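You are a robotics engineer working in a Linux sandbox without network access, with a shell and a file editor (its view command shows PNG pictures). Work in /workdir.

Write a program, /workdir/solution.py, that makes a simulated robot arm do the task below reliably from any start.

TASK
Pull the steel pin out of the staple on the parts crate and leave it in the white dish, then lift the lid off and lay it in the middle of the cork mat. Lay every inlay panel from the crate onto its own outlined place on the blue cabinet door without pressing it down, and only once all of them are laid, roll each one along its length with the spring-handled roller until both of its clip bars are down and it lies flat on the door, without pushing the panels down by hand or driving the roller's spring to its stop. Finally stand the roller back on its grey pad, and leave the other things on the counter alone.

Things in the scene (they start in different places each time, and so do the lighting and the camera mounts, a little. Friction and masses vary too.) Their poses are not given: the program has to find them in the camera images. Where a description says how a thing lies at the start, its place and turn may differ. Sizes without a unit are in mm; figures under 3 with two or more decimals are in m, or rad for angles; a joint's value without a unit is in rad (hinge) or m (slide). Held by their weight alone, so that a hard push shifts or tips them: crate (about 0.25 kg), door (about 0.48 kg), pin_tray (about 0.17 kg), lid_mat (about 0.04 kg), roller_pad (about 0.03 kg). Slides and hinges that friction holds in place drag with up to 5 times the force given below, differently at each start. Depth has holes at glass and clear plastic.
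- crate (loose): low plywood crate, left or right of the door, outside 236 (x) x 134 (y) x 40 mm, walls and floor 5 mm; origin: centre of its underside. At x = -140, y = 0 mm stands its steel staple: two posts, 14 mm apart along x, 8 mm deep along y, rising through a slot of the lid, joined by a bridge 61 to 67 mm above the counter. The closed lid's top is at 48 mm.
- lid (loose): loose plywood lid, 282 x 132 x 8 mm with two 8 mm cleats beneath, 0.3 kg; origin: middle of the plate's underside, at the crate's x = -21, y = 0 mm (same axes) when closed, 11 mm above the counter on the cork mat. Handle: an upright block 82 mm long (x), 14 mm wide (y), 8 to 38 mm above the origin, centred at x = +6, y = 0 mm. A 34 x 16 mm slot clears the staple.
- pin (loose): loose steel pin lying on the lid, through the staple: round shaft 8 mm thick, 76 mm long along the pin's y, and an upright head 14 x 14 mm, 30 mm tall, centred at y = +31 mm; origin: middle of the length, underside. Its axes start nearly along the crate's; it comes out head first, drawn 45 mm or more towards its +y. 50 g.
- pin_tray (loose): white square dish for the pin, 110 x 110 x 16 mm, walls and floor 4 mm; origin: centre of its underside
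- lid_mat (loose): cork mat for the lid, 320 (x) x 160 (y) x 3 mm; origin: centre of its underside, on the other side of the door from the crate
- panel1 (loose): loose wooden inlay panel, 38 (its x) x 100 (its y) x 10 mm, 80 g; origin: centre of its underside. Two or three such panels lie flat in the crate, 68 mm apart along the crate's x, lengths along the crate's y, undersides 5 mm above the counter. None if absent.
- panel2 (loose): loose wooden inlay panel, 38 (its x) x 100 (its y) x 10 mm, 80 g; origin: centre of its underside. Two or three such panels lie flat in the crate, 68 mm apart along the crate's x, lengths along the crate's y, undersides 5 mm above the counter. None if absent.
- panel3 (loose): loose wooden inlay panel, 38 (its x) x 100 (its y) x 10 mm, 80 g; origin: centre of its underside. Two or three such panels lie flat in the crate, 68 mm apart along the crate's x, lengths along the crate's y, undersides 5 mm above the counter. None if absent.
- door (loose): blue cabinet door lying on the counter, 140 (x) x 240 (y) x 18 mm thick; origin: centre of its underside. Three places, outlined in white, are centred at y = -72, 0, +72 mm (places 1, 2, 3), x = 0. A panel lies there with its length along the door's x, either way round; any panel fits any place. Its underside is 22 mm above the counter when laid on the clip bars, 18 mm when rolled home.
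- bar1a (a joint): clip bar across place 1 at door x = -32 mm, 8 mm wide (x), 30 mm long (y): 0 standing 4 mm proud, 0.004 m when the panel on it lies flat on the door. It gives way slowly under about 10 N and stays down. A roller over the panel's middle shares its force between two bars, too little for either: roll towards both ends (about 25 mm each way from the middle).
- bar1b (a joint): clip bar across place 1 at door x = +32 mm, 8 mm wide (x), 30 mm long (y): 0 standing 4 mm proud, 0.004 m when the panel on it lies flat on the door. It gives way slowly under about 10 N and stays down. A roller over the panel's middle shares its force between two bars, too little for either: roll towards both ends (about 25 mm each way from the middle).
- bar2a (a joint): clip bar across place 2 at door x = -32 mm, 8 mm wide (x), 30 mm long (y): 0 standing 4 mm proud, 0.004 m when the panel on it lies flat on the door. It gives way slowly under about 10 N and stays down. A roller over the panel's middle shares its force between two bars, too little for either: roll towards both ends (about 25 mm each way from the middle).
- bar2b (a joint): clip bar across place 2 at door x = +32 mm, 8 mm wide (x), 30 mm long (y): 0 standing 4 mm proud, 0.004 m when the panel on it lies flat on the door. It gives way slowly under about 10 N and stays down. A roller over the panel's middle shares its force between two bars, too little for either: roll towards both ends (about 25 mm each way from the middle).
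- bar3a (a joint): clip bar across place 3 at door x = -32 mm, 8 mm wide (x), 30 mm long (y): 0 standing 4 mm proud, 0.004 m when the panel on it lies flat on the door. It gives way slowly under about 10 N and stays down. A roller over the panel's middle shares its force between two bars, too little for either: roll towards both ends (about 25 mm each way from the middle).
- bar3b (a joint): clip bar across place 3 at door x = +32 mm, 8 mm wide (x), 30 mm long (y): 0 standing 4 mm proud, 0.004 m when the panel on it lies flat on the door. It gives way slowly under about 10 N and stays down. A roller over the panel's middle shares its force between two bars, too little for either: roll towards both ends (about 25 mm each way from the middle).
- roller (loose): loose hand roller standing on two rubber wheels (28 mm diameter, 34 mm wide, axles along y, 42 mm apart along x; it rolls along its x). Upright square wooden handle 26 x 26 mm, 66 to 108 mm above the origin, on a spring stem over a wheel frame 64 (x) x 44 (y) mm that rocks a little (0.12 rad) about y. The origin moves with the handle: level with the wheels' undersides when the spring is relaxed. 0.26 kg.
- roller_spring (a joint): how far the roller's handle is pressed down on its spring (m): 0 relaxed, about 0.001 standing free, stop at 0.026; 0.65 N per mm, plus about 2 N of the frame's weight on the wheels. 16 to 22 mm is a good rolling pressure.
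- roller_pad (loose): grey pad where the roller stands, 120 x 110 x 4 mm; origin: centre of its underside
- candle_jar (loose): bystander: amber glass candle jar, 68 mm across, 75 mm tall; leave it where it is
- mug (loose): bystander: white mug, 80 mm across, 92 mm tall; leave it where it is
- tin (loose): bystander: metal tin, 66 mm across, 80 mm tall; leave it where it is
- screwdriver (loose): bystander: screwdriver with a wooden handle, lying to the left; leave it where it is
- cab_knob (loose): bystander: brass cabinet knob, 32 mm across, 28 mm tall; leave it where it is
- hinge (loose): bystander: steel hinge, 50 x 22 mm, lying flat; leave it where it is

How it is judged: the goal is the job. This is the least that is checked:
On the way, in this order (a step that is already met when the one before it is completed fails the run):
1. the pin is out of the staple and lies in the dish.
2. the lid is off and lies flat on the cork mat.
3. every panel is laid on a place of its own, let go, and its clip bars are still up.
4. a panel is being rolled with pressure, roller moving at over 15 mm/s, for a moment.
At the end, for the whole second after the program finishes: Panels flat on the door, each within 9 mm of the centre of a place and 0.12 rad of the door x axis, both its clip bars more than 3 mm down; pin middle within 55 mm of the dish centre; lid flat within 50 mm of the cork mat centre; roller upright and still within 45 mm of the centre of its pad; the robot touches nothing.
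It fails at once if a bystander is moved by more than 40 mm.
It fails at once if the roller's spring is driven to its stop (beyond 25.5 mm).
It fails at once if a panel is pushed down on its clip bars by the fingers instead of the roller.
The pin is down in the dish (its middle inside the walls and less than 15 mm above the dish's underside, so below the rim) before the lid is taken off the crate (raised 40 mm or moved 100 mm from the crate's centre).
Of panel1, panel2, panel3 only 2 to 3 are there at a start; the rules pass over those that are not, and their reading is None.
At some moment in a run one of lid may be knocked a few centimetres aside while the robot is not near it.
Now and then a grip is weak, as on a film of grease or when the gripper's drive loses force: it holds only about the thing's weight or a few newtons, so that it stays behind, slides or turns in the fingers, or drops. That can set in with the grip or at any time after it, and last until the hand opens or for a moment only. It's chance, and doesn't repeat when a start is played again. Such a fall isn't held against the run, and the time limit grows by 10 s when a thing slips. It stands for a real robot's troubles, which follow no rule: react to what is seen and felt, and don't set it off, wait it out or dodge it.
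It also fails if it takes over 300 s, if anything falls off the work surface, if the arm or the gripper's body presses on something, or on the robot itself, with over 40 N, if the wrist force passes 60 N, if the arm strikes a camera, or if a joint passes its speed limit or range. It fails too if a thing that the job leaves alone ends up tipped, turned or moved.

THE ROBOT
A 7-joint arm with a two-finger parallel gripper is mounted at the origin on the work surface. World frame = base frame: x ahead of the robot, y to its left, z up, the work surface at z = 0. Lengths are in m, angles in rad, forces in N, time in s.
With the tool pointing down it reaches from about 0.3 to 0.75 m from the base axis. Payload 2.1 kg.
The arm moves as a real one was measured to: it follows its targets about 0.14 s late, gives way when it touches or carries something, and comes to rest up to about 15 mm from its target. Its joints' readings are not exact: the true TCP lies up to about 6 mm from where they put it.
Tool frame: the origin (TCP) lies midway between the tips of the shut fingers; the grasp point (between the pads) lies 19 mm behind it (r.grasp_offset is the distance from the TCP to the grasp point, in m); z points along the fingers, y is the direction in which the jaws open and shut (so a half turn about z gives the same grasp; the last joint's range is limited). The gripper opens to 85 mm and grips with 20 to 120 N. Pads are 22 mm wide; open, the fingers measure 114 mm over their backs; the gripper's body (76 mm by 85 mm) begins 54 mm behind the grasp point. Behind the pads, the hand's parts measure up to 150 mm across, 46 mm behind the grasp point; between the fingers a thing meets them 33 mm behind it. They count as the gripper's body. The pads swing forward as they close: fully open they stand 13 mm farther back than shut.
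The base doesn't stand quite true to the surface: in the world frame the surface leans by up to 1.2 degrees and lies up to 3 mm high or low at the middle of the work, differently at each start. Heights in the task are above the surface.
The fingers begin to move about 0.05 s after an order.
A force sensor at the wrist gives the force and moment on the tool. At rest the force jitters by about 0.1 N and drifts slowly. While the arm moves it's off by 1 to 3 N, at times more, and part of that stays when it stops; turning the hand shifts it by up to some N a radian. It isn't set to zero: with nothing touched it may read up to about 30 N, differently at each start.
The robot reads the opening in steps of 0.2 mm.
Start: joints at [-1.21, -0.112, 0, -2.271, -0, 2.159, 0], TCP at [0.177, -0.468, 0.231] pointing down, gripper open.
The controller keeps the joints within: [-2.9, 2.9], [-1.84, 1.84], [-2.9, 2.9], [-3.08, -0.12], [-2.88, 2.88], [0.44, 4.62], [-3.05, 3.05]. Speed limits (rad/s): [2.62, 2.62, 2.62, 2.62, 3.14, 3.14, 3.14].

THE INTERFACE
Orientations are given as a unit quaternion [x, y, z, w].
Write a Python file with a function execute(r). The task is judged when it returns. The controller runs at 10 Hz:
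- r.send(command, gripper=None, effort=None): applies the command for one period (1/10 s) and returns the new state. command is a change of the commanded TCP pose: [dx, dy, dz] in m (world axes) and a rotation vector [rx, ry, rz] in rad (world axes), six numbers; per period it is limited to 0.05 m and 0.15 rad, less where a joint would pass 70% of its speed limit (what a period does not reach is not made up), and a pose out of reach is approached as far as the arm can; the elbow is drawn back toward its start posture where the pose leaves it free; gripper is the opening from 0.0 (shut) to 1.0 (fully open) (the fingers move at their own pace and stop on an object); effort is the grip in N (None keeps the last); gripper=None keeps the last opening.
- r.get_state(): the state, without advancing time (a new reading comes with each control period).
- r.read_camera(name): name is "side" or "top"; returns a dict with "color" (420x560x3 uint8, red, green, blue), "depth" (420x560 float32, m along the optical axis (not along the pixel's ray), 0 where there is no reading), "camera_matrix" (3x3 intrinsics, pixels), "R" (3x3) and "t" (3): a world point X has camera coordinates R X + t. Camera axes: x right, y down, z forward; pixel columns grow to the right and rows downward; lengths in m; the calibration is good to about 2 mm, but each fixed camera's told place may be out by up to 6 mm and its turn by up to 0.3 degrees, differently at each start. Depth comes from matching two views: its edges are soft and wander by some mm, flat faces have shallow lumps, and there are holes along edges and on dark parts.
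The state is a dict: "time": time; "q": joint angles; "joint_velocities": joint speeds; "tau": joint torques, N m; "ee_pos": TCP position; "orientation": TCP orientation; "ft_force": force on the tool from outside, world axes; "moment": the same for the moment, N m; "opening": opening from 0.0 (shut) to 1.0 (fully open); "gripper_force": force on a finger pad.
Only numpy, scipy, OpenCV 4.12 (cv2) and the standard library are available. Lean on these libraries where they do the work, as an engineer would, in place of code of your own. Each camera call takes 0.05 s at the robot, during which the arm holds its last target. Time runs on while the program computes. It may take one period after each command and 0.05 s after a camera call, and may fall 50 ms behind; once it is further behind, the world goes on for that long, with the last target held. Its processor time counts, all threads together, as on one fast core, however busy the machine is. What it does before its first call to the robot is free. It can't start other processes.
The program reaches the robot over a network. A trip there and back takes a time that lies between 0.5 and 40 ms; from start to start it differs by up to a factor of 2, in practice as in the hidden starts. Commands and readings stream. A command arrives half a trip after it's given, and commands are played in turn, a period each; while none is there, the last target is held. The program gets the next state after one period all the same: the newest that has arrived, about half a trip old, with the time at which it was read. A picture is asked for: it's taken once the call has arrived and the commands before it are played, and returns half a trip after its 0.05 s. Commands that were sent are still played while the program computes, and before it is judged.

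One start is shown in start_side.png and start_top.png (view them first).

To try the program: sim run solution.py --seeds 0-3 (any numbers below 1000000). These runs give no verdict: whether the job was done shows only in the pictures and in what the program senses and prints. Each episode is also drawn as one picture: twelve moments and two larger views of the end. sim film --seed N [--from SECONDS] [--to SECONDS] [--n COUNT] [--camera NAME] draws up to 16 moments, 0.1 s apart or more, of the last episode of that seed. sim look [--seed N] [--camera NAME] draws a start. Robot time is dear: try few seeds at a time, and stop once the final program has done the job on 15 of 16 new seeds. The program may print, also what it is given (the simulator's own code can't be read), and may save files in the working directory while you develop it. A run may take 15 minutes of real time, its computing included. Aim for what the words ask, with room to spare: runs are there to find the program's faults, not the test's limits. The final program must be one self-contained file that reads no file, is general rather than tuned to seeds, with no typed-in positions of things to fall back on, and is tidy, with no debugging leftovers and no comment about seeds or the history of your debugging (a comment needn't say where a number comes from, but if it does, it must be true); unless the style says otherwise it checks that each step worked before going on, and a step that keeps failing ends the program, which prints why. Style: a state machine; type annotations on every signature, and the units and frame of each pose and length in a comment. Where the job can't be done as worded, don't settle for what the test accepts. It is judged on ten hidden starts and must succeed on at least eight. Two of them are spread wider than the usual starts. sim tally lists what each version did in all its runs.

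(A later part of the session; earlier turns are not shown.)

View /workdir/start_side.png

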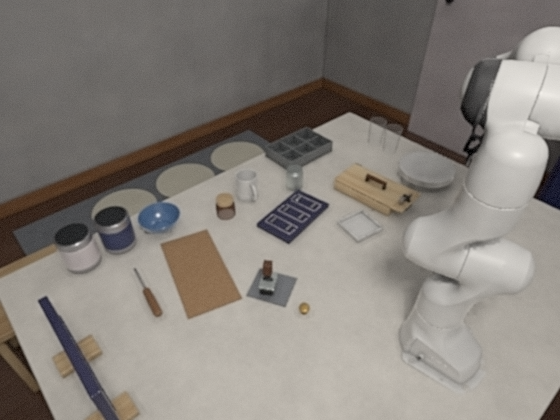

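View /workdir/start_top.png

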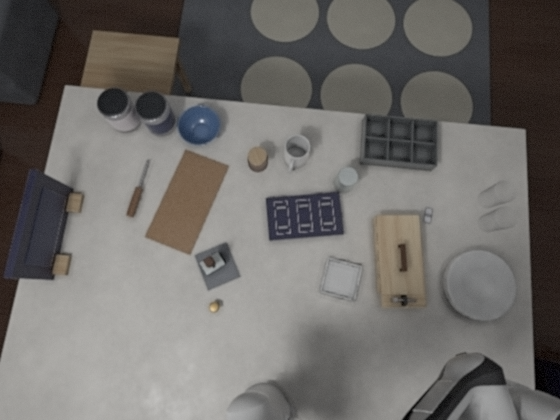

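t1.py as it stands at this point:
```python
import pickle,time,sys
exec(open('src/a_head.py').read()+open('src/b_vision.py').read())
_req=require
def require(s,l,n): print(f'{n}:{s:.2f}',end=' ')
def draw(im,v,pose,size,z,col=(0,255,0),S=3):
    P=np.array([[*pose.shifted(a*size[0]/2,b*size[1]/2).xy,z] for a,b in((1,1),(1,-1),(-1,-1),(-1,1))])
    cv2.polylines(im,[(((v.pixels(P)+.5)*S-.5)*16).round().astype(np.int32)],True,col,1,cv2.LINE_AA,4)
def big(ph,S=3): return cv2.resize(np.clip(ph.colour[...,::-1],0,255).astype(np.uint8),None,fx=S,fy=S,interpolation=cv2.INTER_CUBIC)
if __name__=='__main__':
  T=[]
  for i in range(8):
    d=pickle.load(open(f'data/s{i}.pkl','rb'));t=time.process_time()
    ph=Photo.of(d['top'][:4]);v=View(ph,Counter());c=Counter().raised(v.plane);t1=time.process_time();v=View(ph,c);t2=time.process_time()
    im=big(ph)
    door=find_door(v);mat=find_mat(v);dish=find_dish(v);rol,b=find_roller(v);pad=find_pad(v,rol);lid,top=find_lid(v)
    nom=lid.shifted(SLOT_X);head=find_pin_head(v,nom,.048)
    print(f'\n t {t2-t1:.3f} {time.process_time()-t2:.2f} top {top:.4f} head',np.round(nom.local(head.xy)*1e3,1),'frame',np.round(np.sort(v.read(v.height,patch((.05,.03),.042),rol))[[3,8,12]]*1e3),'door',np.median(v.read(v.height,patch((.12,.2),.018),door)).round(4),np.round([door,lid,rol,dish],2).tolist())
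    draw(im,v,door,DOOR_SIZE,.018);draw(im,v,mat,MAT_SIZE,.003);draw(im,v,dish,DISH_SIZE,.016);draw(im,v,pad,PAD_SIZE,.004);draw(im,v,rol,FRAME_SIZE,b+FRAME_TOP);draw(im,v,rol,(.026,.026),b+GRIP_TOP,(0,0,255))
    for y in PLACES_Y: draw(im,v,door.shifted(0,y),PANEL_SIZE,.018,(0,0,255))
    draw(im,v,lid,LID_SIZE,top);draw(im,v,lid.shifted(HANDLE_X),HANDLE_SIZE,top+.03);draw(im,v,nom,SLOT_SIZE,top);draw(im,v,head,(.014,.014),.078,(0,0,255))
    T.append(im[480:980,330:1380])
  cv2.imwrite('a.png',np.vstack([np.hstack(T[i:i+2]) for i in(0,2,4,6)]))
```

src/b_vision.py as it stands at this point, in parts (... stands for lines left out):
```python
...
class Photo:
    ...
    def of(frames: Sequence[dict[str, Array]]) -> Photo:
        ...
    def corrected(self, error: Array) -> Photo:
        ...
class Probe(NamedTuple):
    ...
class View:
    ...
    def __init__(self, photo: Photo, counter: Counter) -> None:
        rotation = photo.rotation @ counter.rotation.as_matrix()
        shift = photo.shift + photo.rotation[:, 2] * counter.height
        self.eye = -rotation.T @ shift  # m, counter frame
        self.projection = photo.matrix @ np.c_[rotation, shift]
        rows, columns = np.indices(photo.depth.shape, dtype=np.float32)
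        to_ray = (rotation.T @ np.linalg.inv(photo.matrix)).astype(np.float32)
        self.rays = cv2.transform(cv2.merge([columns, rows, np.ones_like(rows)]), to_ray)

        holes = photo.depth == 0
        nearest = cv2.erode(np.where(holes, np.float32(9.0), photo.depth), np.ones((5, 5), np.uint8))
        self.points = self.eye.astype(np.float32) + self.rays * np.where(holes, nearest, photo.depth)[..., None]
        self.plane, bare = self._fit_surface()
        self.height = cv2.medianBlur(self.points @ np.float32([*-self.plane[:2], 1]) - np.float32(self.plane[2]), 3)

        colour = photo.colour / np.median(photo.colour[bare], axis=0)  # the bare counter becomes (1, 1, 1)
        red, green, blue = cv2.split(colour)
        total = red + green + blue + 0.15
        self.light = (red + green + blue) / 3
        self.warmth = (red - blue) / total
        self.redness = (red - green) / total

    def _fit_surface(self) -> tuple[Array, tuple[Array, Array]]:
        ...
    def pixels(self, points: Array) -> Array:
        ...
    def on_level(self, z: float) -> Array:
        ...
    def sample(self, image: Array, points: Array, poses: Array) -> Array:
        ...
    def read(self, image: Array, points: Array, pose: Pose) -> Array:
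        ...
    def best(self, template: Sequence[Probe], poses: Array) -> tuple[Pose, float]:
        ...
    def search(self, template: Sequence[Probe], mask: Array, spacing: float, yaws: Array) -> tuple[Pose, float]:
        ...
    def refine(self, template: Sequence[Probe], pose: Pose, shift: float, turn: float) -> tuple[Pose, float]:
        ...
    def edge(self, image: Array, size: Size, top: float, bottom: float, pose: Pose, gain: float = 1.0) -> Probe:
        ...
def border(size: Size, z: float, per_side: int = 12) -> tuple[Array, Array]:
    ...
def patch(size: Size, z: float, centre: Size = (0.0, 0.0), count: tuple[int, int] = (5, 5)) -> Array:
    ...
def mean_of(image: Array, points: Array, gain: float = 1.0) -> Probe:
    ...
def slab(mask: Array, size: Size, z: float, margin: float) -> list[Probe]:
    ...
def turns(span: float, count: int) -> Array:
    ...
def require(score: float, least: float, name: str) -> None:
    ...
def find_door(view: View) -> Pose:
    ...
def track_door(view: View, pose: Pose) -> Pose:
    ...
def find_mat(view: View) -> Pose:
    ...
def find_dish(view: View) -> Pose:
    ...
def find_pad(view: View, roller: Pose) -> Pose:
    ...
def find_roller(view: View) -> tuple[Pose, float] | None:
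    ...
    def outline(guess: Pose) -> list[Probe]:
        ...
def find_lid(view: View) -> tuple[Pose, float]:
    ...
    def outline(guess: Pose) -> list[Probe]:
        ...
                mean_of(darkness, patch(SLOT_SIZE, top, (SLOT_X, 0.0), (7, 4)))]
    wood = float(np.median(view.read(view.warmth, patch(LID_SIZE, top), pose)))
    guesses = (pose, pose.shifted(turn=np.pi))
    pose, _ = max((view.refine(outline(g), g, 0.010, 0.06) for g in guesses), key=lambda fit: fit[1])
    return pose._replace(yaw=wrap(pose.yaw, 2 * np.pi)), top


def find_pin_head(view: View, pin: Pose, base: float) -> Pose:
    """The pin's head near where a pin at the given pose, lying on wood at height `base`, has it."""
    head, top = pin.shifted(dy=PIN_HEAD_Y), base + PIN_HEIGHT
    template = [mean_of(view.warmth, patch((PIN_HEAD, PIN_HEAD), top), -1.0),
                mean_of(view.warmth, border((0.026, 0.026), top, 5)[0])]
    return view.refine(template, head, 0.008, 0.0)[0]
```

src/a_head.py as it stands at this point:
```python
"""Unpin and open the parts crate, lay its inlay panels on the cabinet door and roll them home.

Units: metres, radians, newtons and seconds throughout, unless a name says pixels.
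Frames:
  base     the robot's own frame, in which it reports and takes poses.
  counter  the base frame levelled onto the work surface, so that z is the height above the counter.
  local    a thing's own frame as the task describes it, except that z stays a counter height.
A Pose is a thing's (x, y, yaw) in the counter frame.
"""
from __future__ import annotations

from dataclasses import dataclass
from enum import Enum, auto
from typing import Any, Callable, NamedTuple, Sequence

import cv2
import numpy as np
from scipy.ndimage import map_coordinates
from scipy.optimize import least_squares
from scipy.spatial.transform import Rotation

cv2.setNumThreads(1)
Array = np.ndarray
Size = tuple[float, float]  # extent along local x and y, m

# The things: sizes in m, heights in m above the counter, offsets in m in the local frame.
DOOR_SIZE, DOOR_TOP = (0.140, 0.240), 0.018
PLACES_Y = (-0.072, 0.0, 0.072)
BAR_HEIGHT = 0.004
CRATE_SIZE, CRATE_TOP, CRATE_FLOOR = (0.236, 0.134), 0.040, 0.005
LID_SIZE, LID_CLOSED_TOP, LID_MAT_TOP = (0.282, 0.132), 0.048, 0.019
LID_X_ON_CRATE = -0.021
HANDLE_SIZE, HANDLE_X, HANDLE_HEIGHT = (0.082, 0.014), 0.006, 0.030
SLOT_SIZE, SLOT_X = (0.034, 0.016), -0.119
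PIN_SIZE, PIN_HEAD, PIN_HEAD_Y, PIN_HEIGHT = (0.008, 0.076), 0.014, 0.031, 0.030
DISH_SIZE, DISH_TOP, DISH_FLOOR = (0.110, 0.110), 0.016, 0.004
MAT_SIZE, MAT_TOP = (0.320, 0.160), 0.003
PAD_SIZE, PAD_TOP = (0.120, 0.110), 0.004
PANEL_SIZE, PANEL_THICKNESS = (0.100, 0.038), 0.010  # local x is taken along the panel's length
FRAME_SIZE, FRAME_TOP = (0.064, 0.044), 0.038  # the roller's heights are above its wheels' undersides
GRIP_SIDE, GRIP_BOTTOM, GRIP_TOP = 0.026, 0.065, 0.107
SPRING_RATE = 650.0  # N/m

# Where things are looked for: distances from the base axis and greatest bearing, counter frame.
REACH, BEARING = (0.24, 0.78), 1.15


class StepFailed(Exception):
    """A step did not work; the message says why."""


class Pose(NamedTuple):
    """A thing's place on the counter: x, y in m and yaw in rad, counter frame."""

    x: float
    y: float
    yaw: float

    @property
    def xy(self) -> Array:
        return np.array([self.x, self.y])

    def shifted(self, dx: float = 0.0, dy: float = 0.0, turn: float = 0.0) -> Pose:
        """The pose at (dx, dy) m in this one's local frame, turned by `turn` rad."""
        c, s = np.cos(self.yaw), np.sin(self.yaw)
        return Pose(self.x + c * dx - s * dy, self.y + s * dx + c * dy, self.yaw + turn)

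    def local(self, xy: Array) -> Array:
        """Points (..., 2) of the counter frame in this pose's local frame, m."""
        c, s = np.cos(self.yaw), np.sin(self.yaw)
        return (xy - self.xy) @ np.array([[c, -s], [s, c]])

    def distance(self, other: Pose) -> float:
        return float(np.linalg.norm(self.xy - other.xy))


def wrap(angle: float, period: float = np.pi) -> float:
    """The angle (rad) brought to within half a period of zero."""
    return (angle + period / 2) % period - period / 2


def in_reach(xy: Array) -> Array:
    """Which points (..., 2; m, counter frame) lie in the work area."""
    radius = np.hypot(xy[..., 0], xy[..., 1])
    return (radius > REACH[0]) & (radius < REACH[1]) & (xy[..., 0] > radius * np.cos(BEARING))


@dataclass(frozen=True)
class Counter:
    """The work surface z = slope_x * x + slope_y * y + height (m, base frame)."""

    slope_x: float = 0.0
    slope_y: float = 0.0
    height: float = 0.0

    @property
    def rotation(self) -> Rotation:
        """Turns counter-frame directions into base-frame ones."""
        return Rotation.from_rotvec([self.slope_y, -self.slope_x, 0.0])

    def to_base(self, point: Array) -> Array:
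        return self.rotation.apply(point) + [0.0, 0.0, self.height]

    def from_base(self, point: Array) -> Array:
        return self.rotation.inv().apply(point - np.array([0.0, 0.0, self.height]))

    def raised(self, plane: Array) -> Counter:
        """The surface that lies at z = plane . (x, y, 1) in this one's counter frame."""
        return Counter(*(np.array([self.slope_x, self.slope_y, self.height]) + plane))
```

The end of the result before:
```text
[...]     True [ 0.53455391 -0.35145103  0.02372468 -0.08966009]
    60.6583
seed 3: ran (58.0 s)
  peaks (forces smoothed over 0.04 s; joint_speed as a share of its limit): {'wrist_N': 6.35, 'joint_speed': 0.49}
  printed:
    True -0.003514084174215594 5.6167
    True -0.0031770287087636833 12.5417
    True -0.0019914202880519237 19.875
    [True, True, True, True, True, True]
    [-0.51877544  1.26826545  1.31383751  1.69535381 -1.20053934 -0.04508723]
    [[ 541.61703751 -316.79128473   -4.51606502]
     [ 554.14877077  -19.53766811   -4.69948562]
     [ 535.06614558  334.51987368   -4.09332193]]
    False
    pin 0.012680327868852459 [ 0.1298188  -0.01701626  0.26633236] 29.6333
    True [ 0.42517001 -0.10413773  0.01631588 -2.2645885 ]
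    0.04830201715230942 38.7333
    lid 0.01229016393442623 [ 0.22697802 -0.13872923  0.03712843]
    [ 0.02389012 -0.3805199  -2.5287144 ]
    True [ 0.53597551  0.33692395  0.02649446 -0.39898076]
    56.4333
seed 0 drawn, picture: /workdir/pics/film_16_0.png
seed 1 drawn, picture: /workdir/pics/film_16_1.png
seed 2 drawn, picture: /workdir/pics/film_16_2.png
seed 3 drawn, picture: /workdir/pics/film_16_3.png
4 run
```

```bash
cd /workdir; cat > t2.py <<'E'
from t1 import *
import glob
T=[]
for k in ('0.01706','0.04059','0.06549','0.01606'):
    D=pickle.load(open(f'data/j0_{k}.pkl','rb'));p,c=D['ph'][-1];ph=Photo(**p);v=View(ph,Counter(**c))
    h=cv2.resize(cv2.applyColorMap(np.clip((v.height+.005)/.06*255,0,255).astype(np.uint8),cv2.COLORMAP_TURBO),None,fx=3,fy=3,interpolation=cv2.INTER_NEAREST)
    T.append(np.hstack([big(ph)[480:980,330:1380],h[480:980,330:1380]]))
cv2.imwrite('a.png',np.vstack(T))
E
python3 t2.py
```

View /workdir/a.png

View /workdir/pics/film_16_1.png

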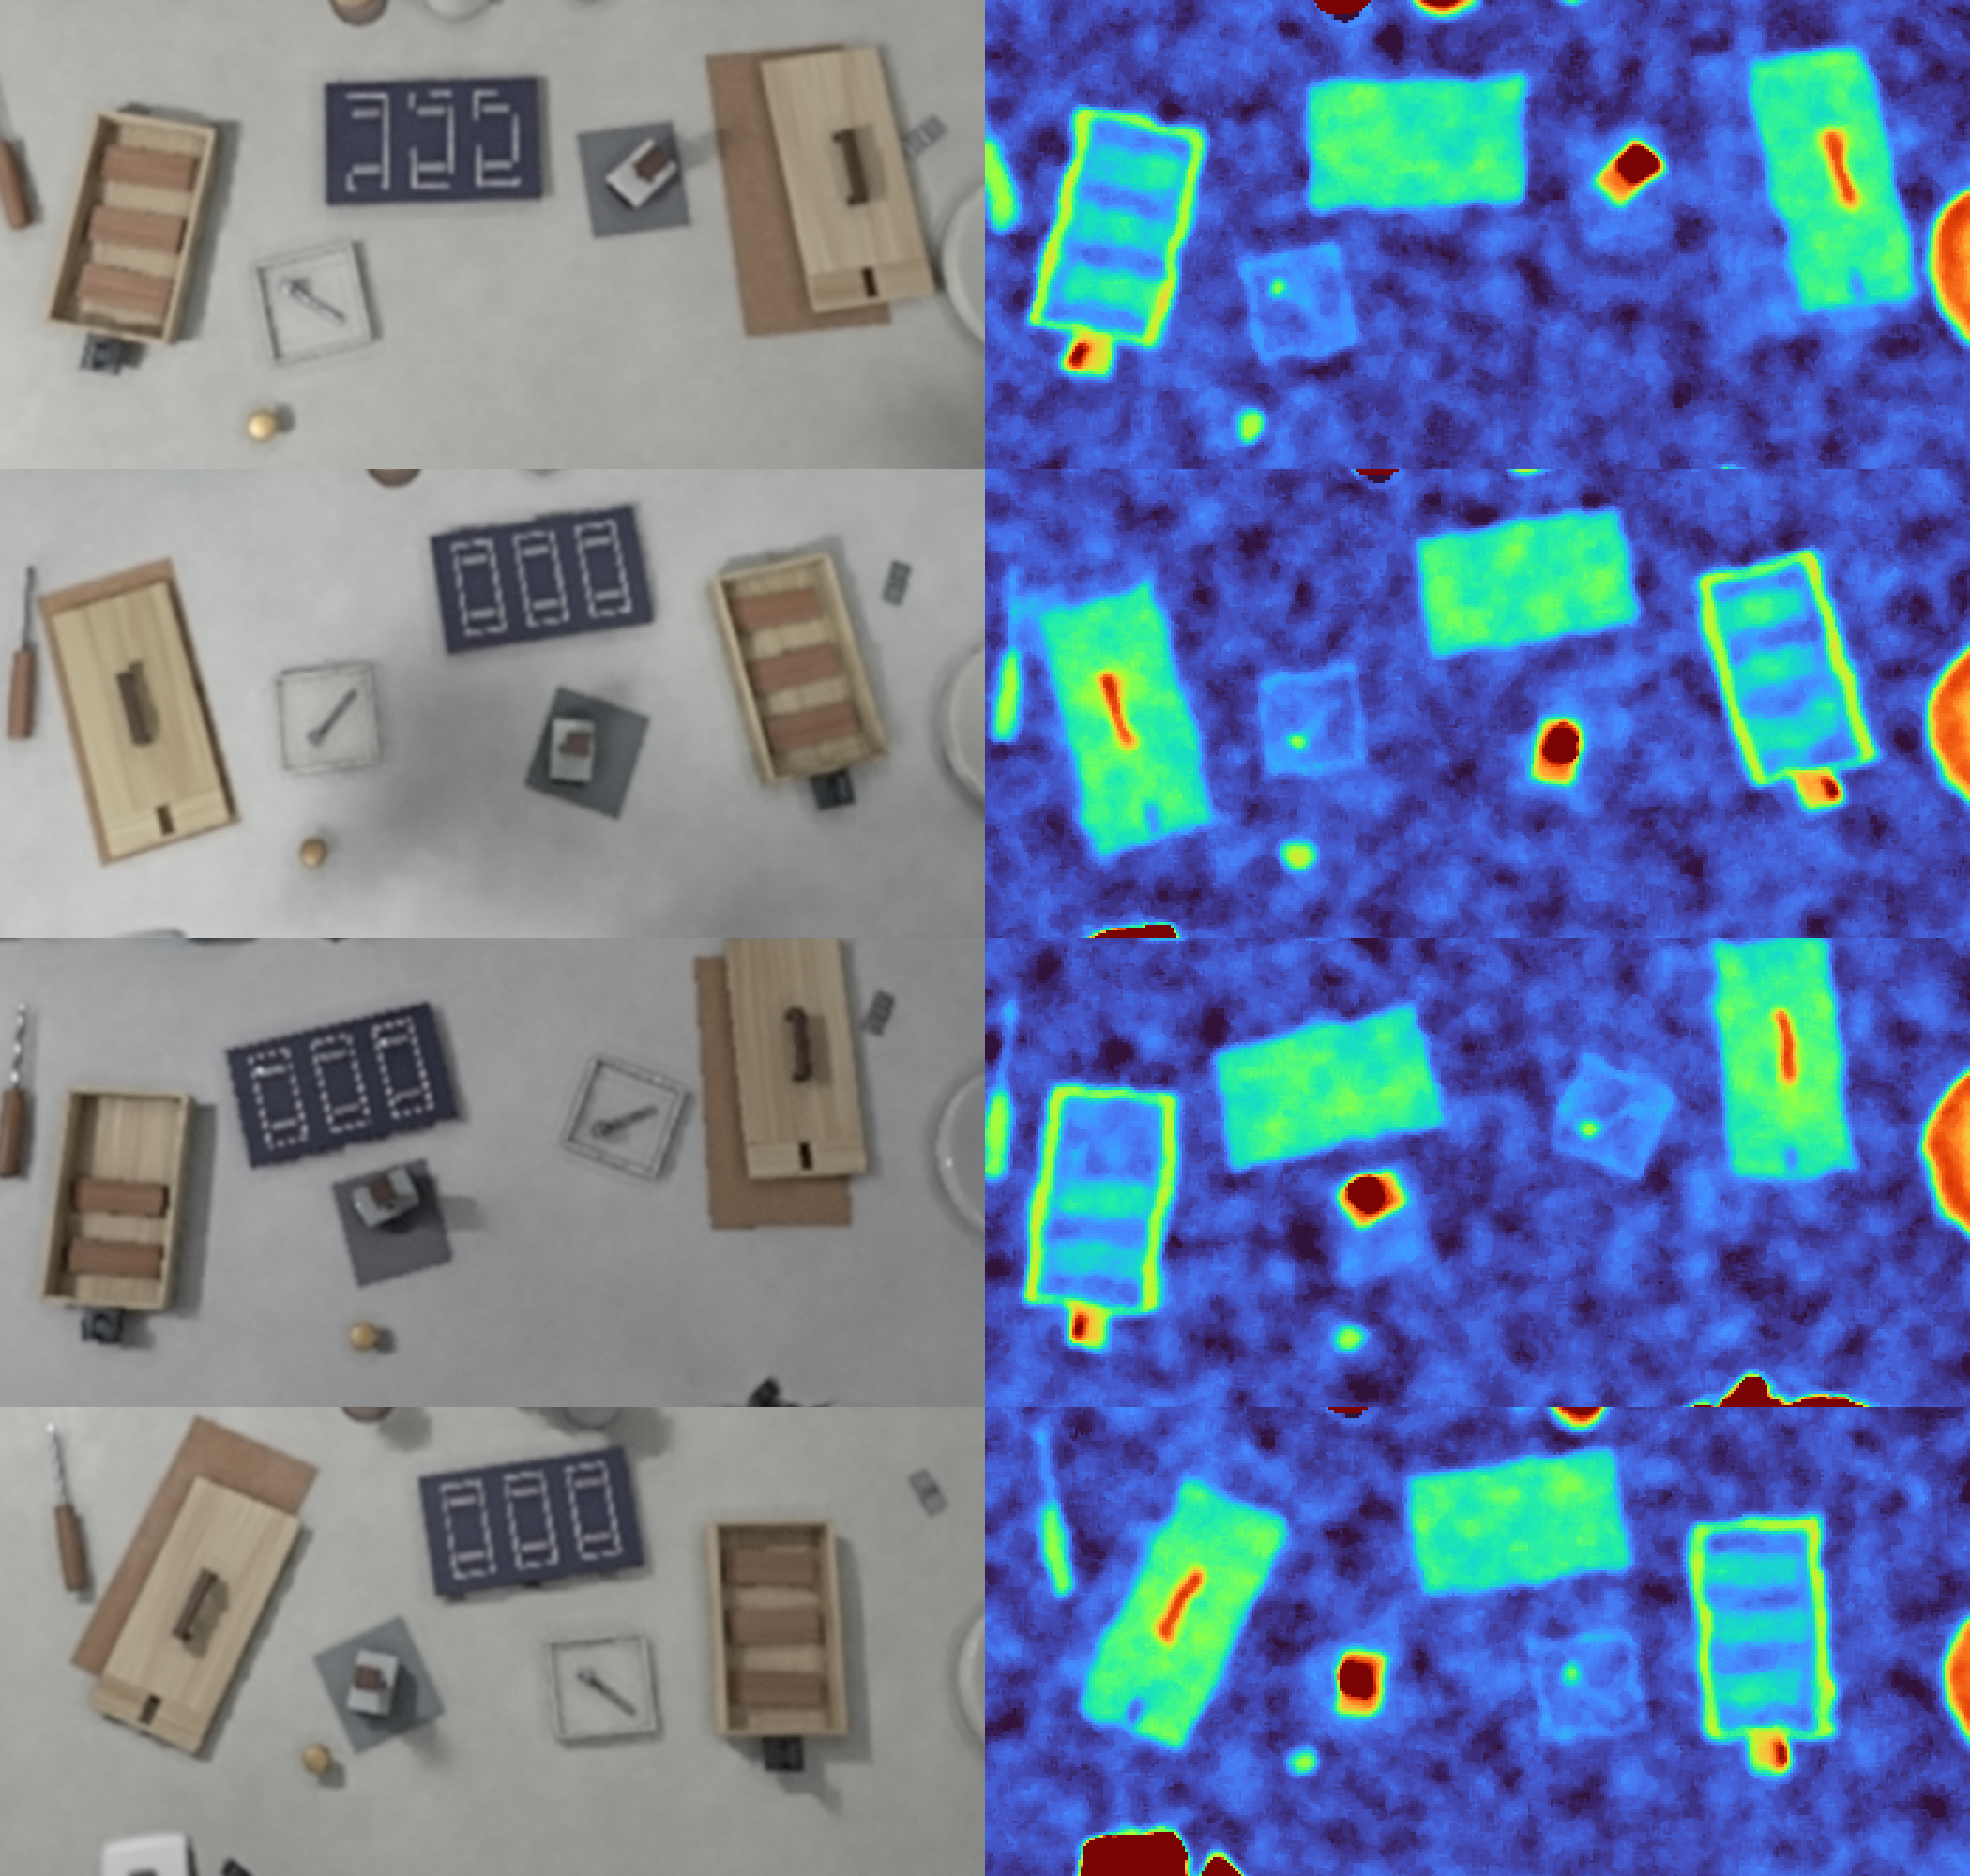

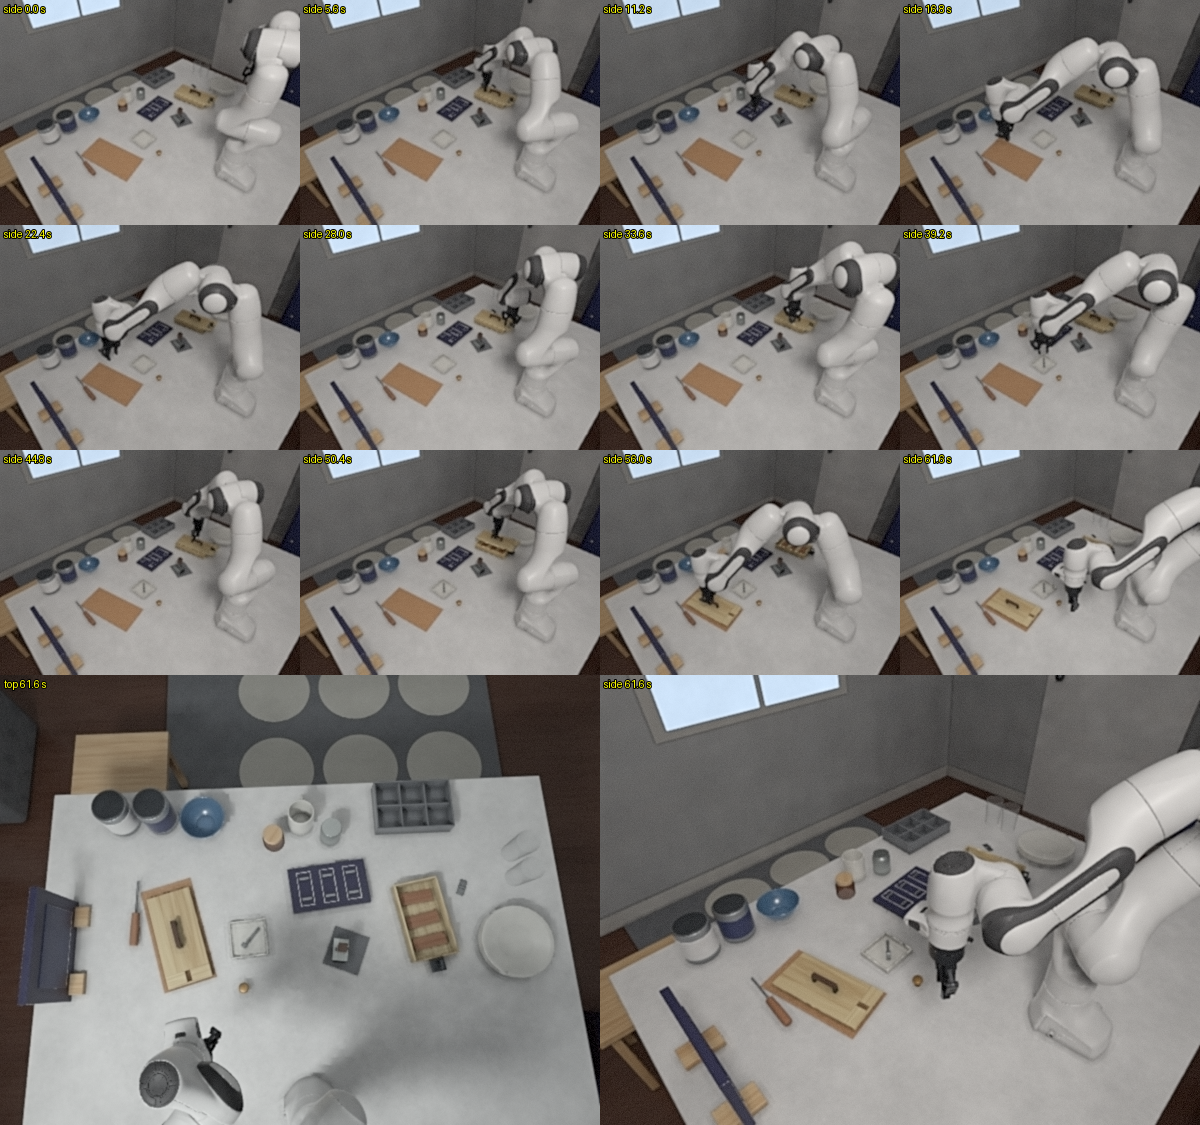

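```bash
cd /workdir; python3 - <<'E'
s=open('src/b_vision.py').read()
s=s.replace("        self.redness = (red - green) / total\n","        self.redness = (red - green) / total\n        self.red_excess = red - green\n")
s=s[:s.index('def find_pin_head')]+'''def changes(view: View, before: View) -> Array:
    """How much each pixel differs from the earlier view, the arm's soft shadow aside."""
    ratio = np.log((view.light + 0.05) / (before.light + 0.05))
    return np.abs(ratio - cv2.GaussianBlur(ratio, (0, 0), 8.0)) + 3 * np.abs(view.warmth - before.warmth)


def within(view: View, pose: Pose, size: Size, z: float) -> Array:
    """Mask of the pixels that see a rectangle at height z."""
    corners = [[*pose.shifted(a * size[0] / 2, b * size[1] / 2).xy, z] for a, b in ((1, 1), (1, -1), (-1, -1), (-1, 1))]
    mask = np.zeros(view.light.shape, np.uint8)
    return cv2.fillConvexPoly(mask, np.round(view.pixels(np.array(corners))).astype(np.int32), 1) > 0


def find_stapled_head(view: View, staple: Pose) -> Pose | None:
    """The head of the pin that stands on the closed lid, on the +y side of the staple, if it does."""
    top = LID_CLOSED_TOP + PIN_HEIGHT
    face, around = patch((PIN_HEAD, PIN_HEAD), top), border((0.026, 0.026), top, 5)[0]
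    rise = np.clip(view.height - LID_CLOSED_TOP, 0.0, PIN_HEIGHT)
    spots = [staple.shifted(x, y) for x, y, _ in patch((0.020, 0.052), 0.0, (0.0, 0.050), (10, 26))]
    head, height = view.best([mean_of(rise, face)], np.array(spots))
    if height < 0.006:
        return None
    if staple.local(head.xy)[1] > 0.045:
        return head  # too near the lid's edge to show against the wood
    return view.refine([mean_of(view.warmth, face, -1.0), mean_of(view.warmth, around)], head, 0.007, 0.0)[0]


def find_loose_pin(view: View, before: View, region: Array) -> tuple[Pose, float] | None:
    """A thin streak in the region that wasn't there before: its pose and the height (m) it lies on."""
    light = np.clip(view.light * 128, 0, 255).astype(np.uint8)
    detail = cv2.absdiff(light, cv2.medianBlur(light, 13)).astype(np.float32) / 128
    streak = np.minimum(cv2.GaussianBlur(np.minimum(detail, changes(view, before)), (0, 0), 0.8) / 0.10, 1.0)

    def template(z: float) -> list[Probe]:
        beside = np.r_[patch((0.0, 0.05), z, (-0.018, 0.0), (1, 5)), patch((0.0, 0.05), z, (0.018, 0.0), (1, 5))]
        beyond = np.array([[0.0, -0.048, z], [0.0, 0.048, z]])
        return [mean_of(streak, patch(PIN_SIZE, z, count=(2, 12))), mean_of(streak, beside, -0.7),
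                mean_of(streak, beyond, -0.2)]
    seeds = region & (streak > 0.5)
    if not seeds.any():
        return None
    pose, _ = view.search(template(float(np.median(view.height[seeds]))), seeds, 0.005, turns(np.pi, 24))
    base = float(np.median(view.read(view.height, patch((0.036, 0.05), 0.01, count=(2, 6)), pose)))
    pose, score = view.refine(template(base + 0.004), pose, 0.012, 0.1)
    return (pose, base) if score > 0.4 else None


class Panel(NamedTuple):
    """A panel's pose (local x along its length) and the height of its top face, m."""

    pose: Pose
    top: float


def find_panels(view: View, before: View, lid: Pose, lid_top: float) -> list[Panel]:
    """Every panel in sight: reddish boards that were not in the earlier view."""
    fresh = (np.abs(view.height - before.height) > 0.005) | (changes(view, before) > 0.15)
    handle = within(view, lid.shifted(HANDLE_X), (0.11, 0.05), lid_top + HANDLE_HEIGHT / 2)
    wood = (view.redness > 0.052) & (view.height > 0.005) & (view.height < 0.07) & fresh & ~handle
    panels: list[Panel] = []
    while len(panels) < len(PLACES_Y):
        core = cv2.erode(wood.astype(np.uint8), np.ones((5, 5), np.uint8)) > 0
        pose, score = view.search(slab(wood, PANEL_SIZE, 0.022, 0.007), core, 0.007, turns(np.pi, 24))
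        if score < 0.45:
            break
        for _ in range(2):
            top = float(np.median(view.read(view.height, patch((0.07, 0.022), 0.022, count=(12, 4)), pose)))
            sides = [view.edge(view.red_excess, PANEL_SIZE, top, top - PANEL_THICKNESS / 2, pose)]
            pose, _ = view.refine(sides, pose, 0.005, 0.06)
        panels.append(Panel(pose, top))
        wood &= ~within(view, pose, (PANEL_SIZE[0] + 0.006, PANEL_SIZE[1] + 0.006), top)
    return panels


def highest_along(view: View, start: Pose, end: Pose, radius: float) -> float:
    """Height (m) of the tallest thing within `radius` m of the straight way from start to end."""
    way = end.xy - start.xy
    offsets = view.points[..., :2].reshape(-1, 2) - start.xy
    along = np.clip(offsets @ way / max(way @ way, 1e-9), 0.0, 1.0)
    heights = view.height.ravel()[np.linalg.norm(offsets - along[:, None] * way, axis=1) < radius]
    return float(heights[heights < TALLEST].max())


'''
open('src/b_vision.py','w').write(s)
s=open('src/a_head.py').read()
s=s.replace("REACH, BEARING = (0.24, 0.78), 1.15\n","REACH, BEARING = (0.24, 0.78), 1.15\nTALLEST = 0.16  # m: anything higher in a picture is the arm\n")
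open('src/a_head.py','w').write(s)
E
cat > t2.py <<'E'
from t1 import *
T=[]
for k in ('0.01706','0.04059','0.06549','0.01606'):
    D=pickle.load(open(f'data/j0_{k}.pkl','rb'));V=[View(Photo(**p),Counter(**c)) for p,c in D['ph']];v=V[-1];ph=Photo(**D['ph'][-1][0])
    t=time.process_time();lid,top=find_lid(v);t1=time.process_time();P=find_panels(v,V[0],lid,top);t2=time.process_time();dish=find_dish(V[0]);im=big(ph)
    pin=find_loose_pin(v,V[0],within(v,dish,DISH_SIZE,.01))
    l0=find_lid(V[0])[0];print(l0.shifted(SLOT_X).local(find_stapled_head(V[0],l0.shifted(SLOT_X)).xy),find_stapled_head(V[1],l0.shifted(SLOT_X)),dish.local(pin[0].xy),pin[1],find_loose_pin(v,V[0],v.light>0),find_loose_pin(V[1],V[0],v.light>0),t1-t,t2-t1)
    draw(im,v,pin[0],PIN_SIZE,.008)
    for p in P: draw(im,v,p.pose,PANEL_SIZE,p.top);print(l0.shifted(.021).local(p.pose.xy).round(4),round(wrap(p.pose.yaw-l0.yaw+np.pi/2),3),round(p.top,4),np.median(v.read(v.redness,patch((.08,.025),.015),p.pose)))
    draw(im,v,lid,LID_SIZE,top)
    h=cv2.resize(cv2.applyColorMap(np.clip((v.redness)/.1*255,0,255).astype(np.uint8),cv2.COLORMAP_TURBO),None,fx=3,fy=3,interpolation=cv2.INTER_NEAREST)
    T.append(np.hstack([im[480:980,330:1380],h[480:980,330:1380]]))
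cv2.imwrite('a.png',np.vstack(T))
E
python3 t2.py
```

View /workdir/a.png

```text
lid:1.50 dish:1.31 lid:1.32 [-0.0033151   0.03520611] None [ 0.00268893 -0.00228836] 0.005850041285157204 (Pose(x=np.float64(0.40485000000000004), y=np.float64(0.16475), yaw=np.float64(-0.6521951259611927)), 0.005589299835264683) None 0.011619948999999963 0.01673548299999994
[-0.0697 -0.0042] -0.015 0.0164 0.0761451
[0.0655 0.0061] 0.028 0.0136 0.08147846
[-0.0041  0.0015] 0.036 0.0143 0.07628679
lid:1.50 dish:1.32 lid:1.45 [0.00232858 0.03454282] None [-0.00147125 -0.00491405] 0.005022823810577393 (Pose(x=np.float64(0.46755), y=np.float64(0.16085), yaw=np.float64(0.8965412212403987)), 0.005005505867302418) (Pose(x=np.float64(0.4692), y=np.float64(0.15633333333333335), yaw=np.float64(0.9101461855286825)), 0.005425167270004749) 0.04750357500000013 0.06423155999999985
[ 0.0638 -0.0008] -0.047 0.0167 0.09378547
[-0.0748 -0.0047] 0.011 0.0135 0.08996363
[-0.0062 -0.0032] 0.015 0.0151 0.08986
lid:1.49 dish:1.23 lid:1.38 [-0.00075407  0.03375691] None [-0.00375664 -0.00222663] 0.0034981300123035908 (Pose(x=np.float64(0.5747666666666666), y=np.float64(-0.3838333333333333), yaw=np.float64(-1.596611219659748)), 0.030894994735717773) (Pose(x=np.float64(0.5105166666666666), y=np.float64(-0.17661666666666664), yaw=np.float64(0.2795894592225819)), 0.003905405756086111) 0.047743756000000026 0.04948512699999963
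[-0.0673  0.0016] -0.036 0.0119 0.08579623
[-0.0009  0.0046] -0.012 0.0151 0.08621757
lid:1.50 dish:1.10 lid:1.50 [-0.00147012  0.03689815] None [-0.00426557 -0.00101704] 0.004687970969825983 (Pose(x=np.float64(0.4038166666666667), y=np.float64(-0.12961666666666669), yaw=np.float64(-0.6425601718762566)), 0.004867806099355221) None 0.04307686300000002 0.06896394500000014
[-0.0676  0.0014] -0.065 0.0142 0.08114499
[ 0.0685 -0.0005] -0.05 0.0129 0.07764778
[ 0.0021 -0.0028] 0.049 0.0128 0.0743834
```

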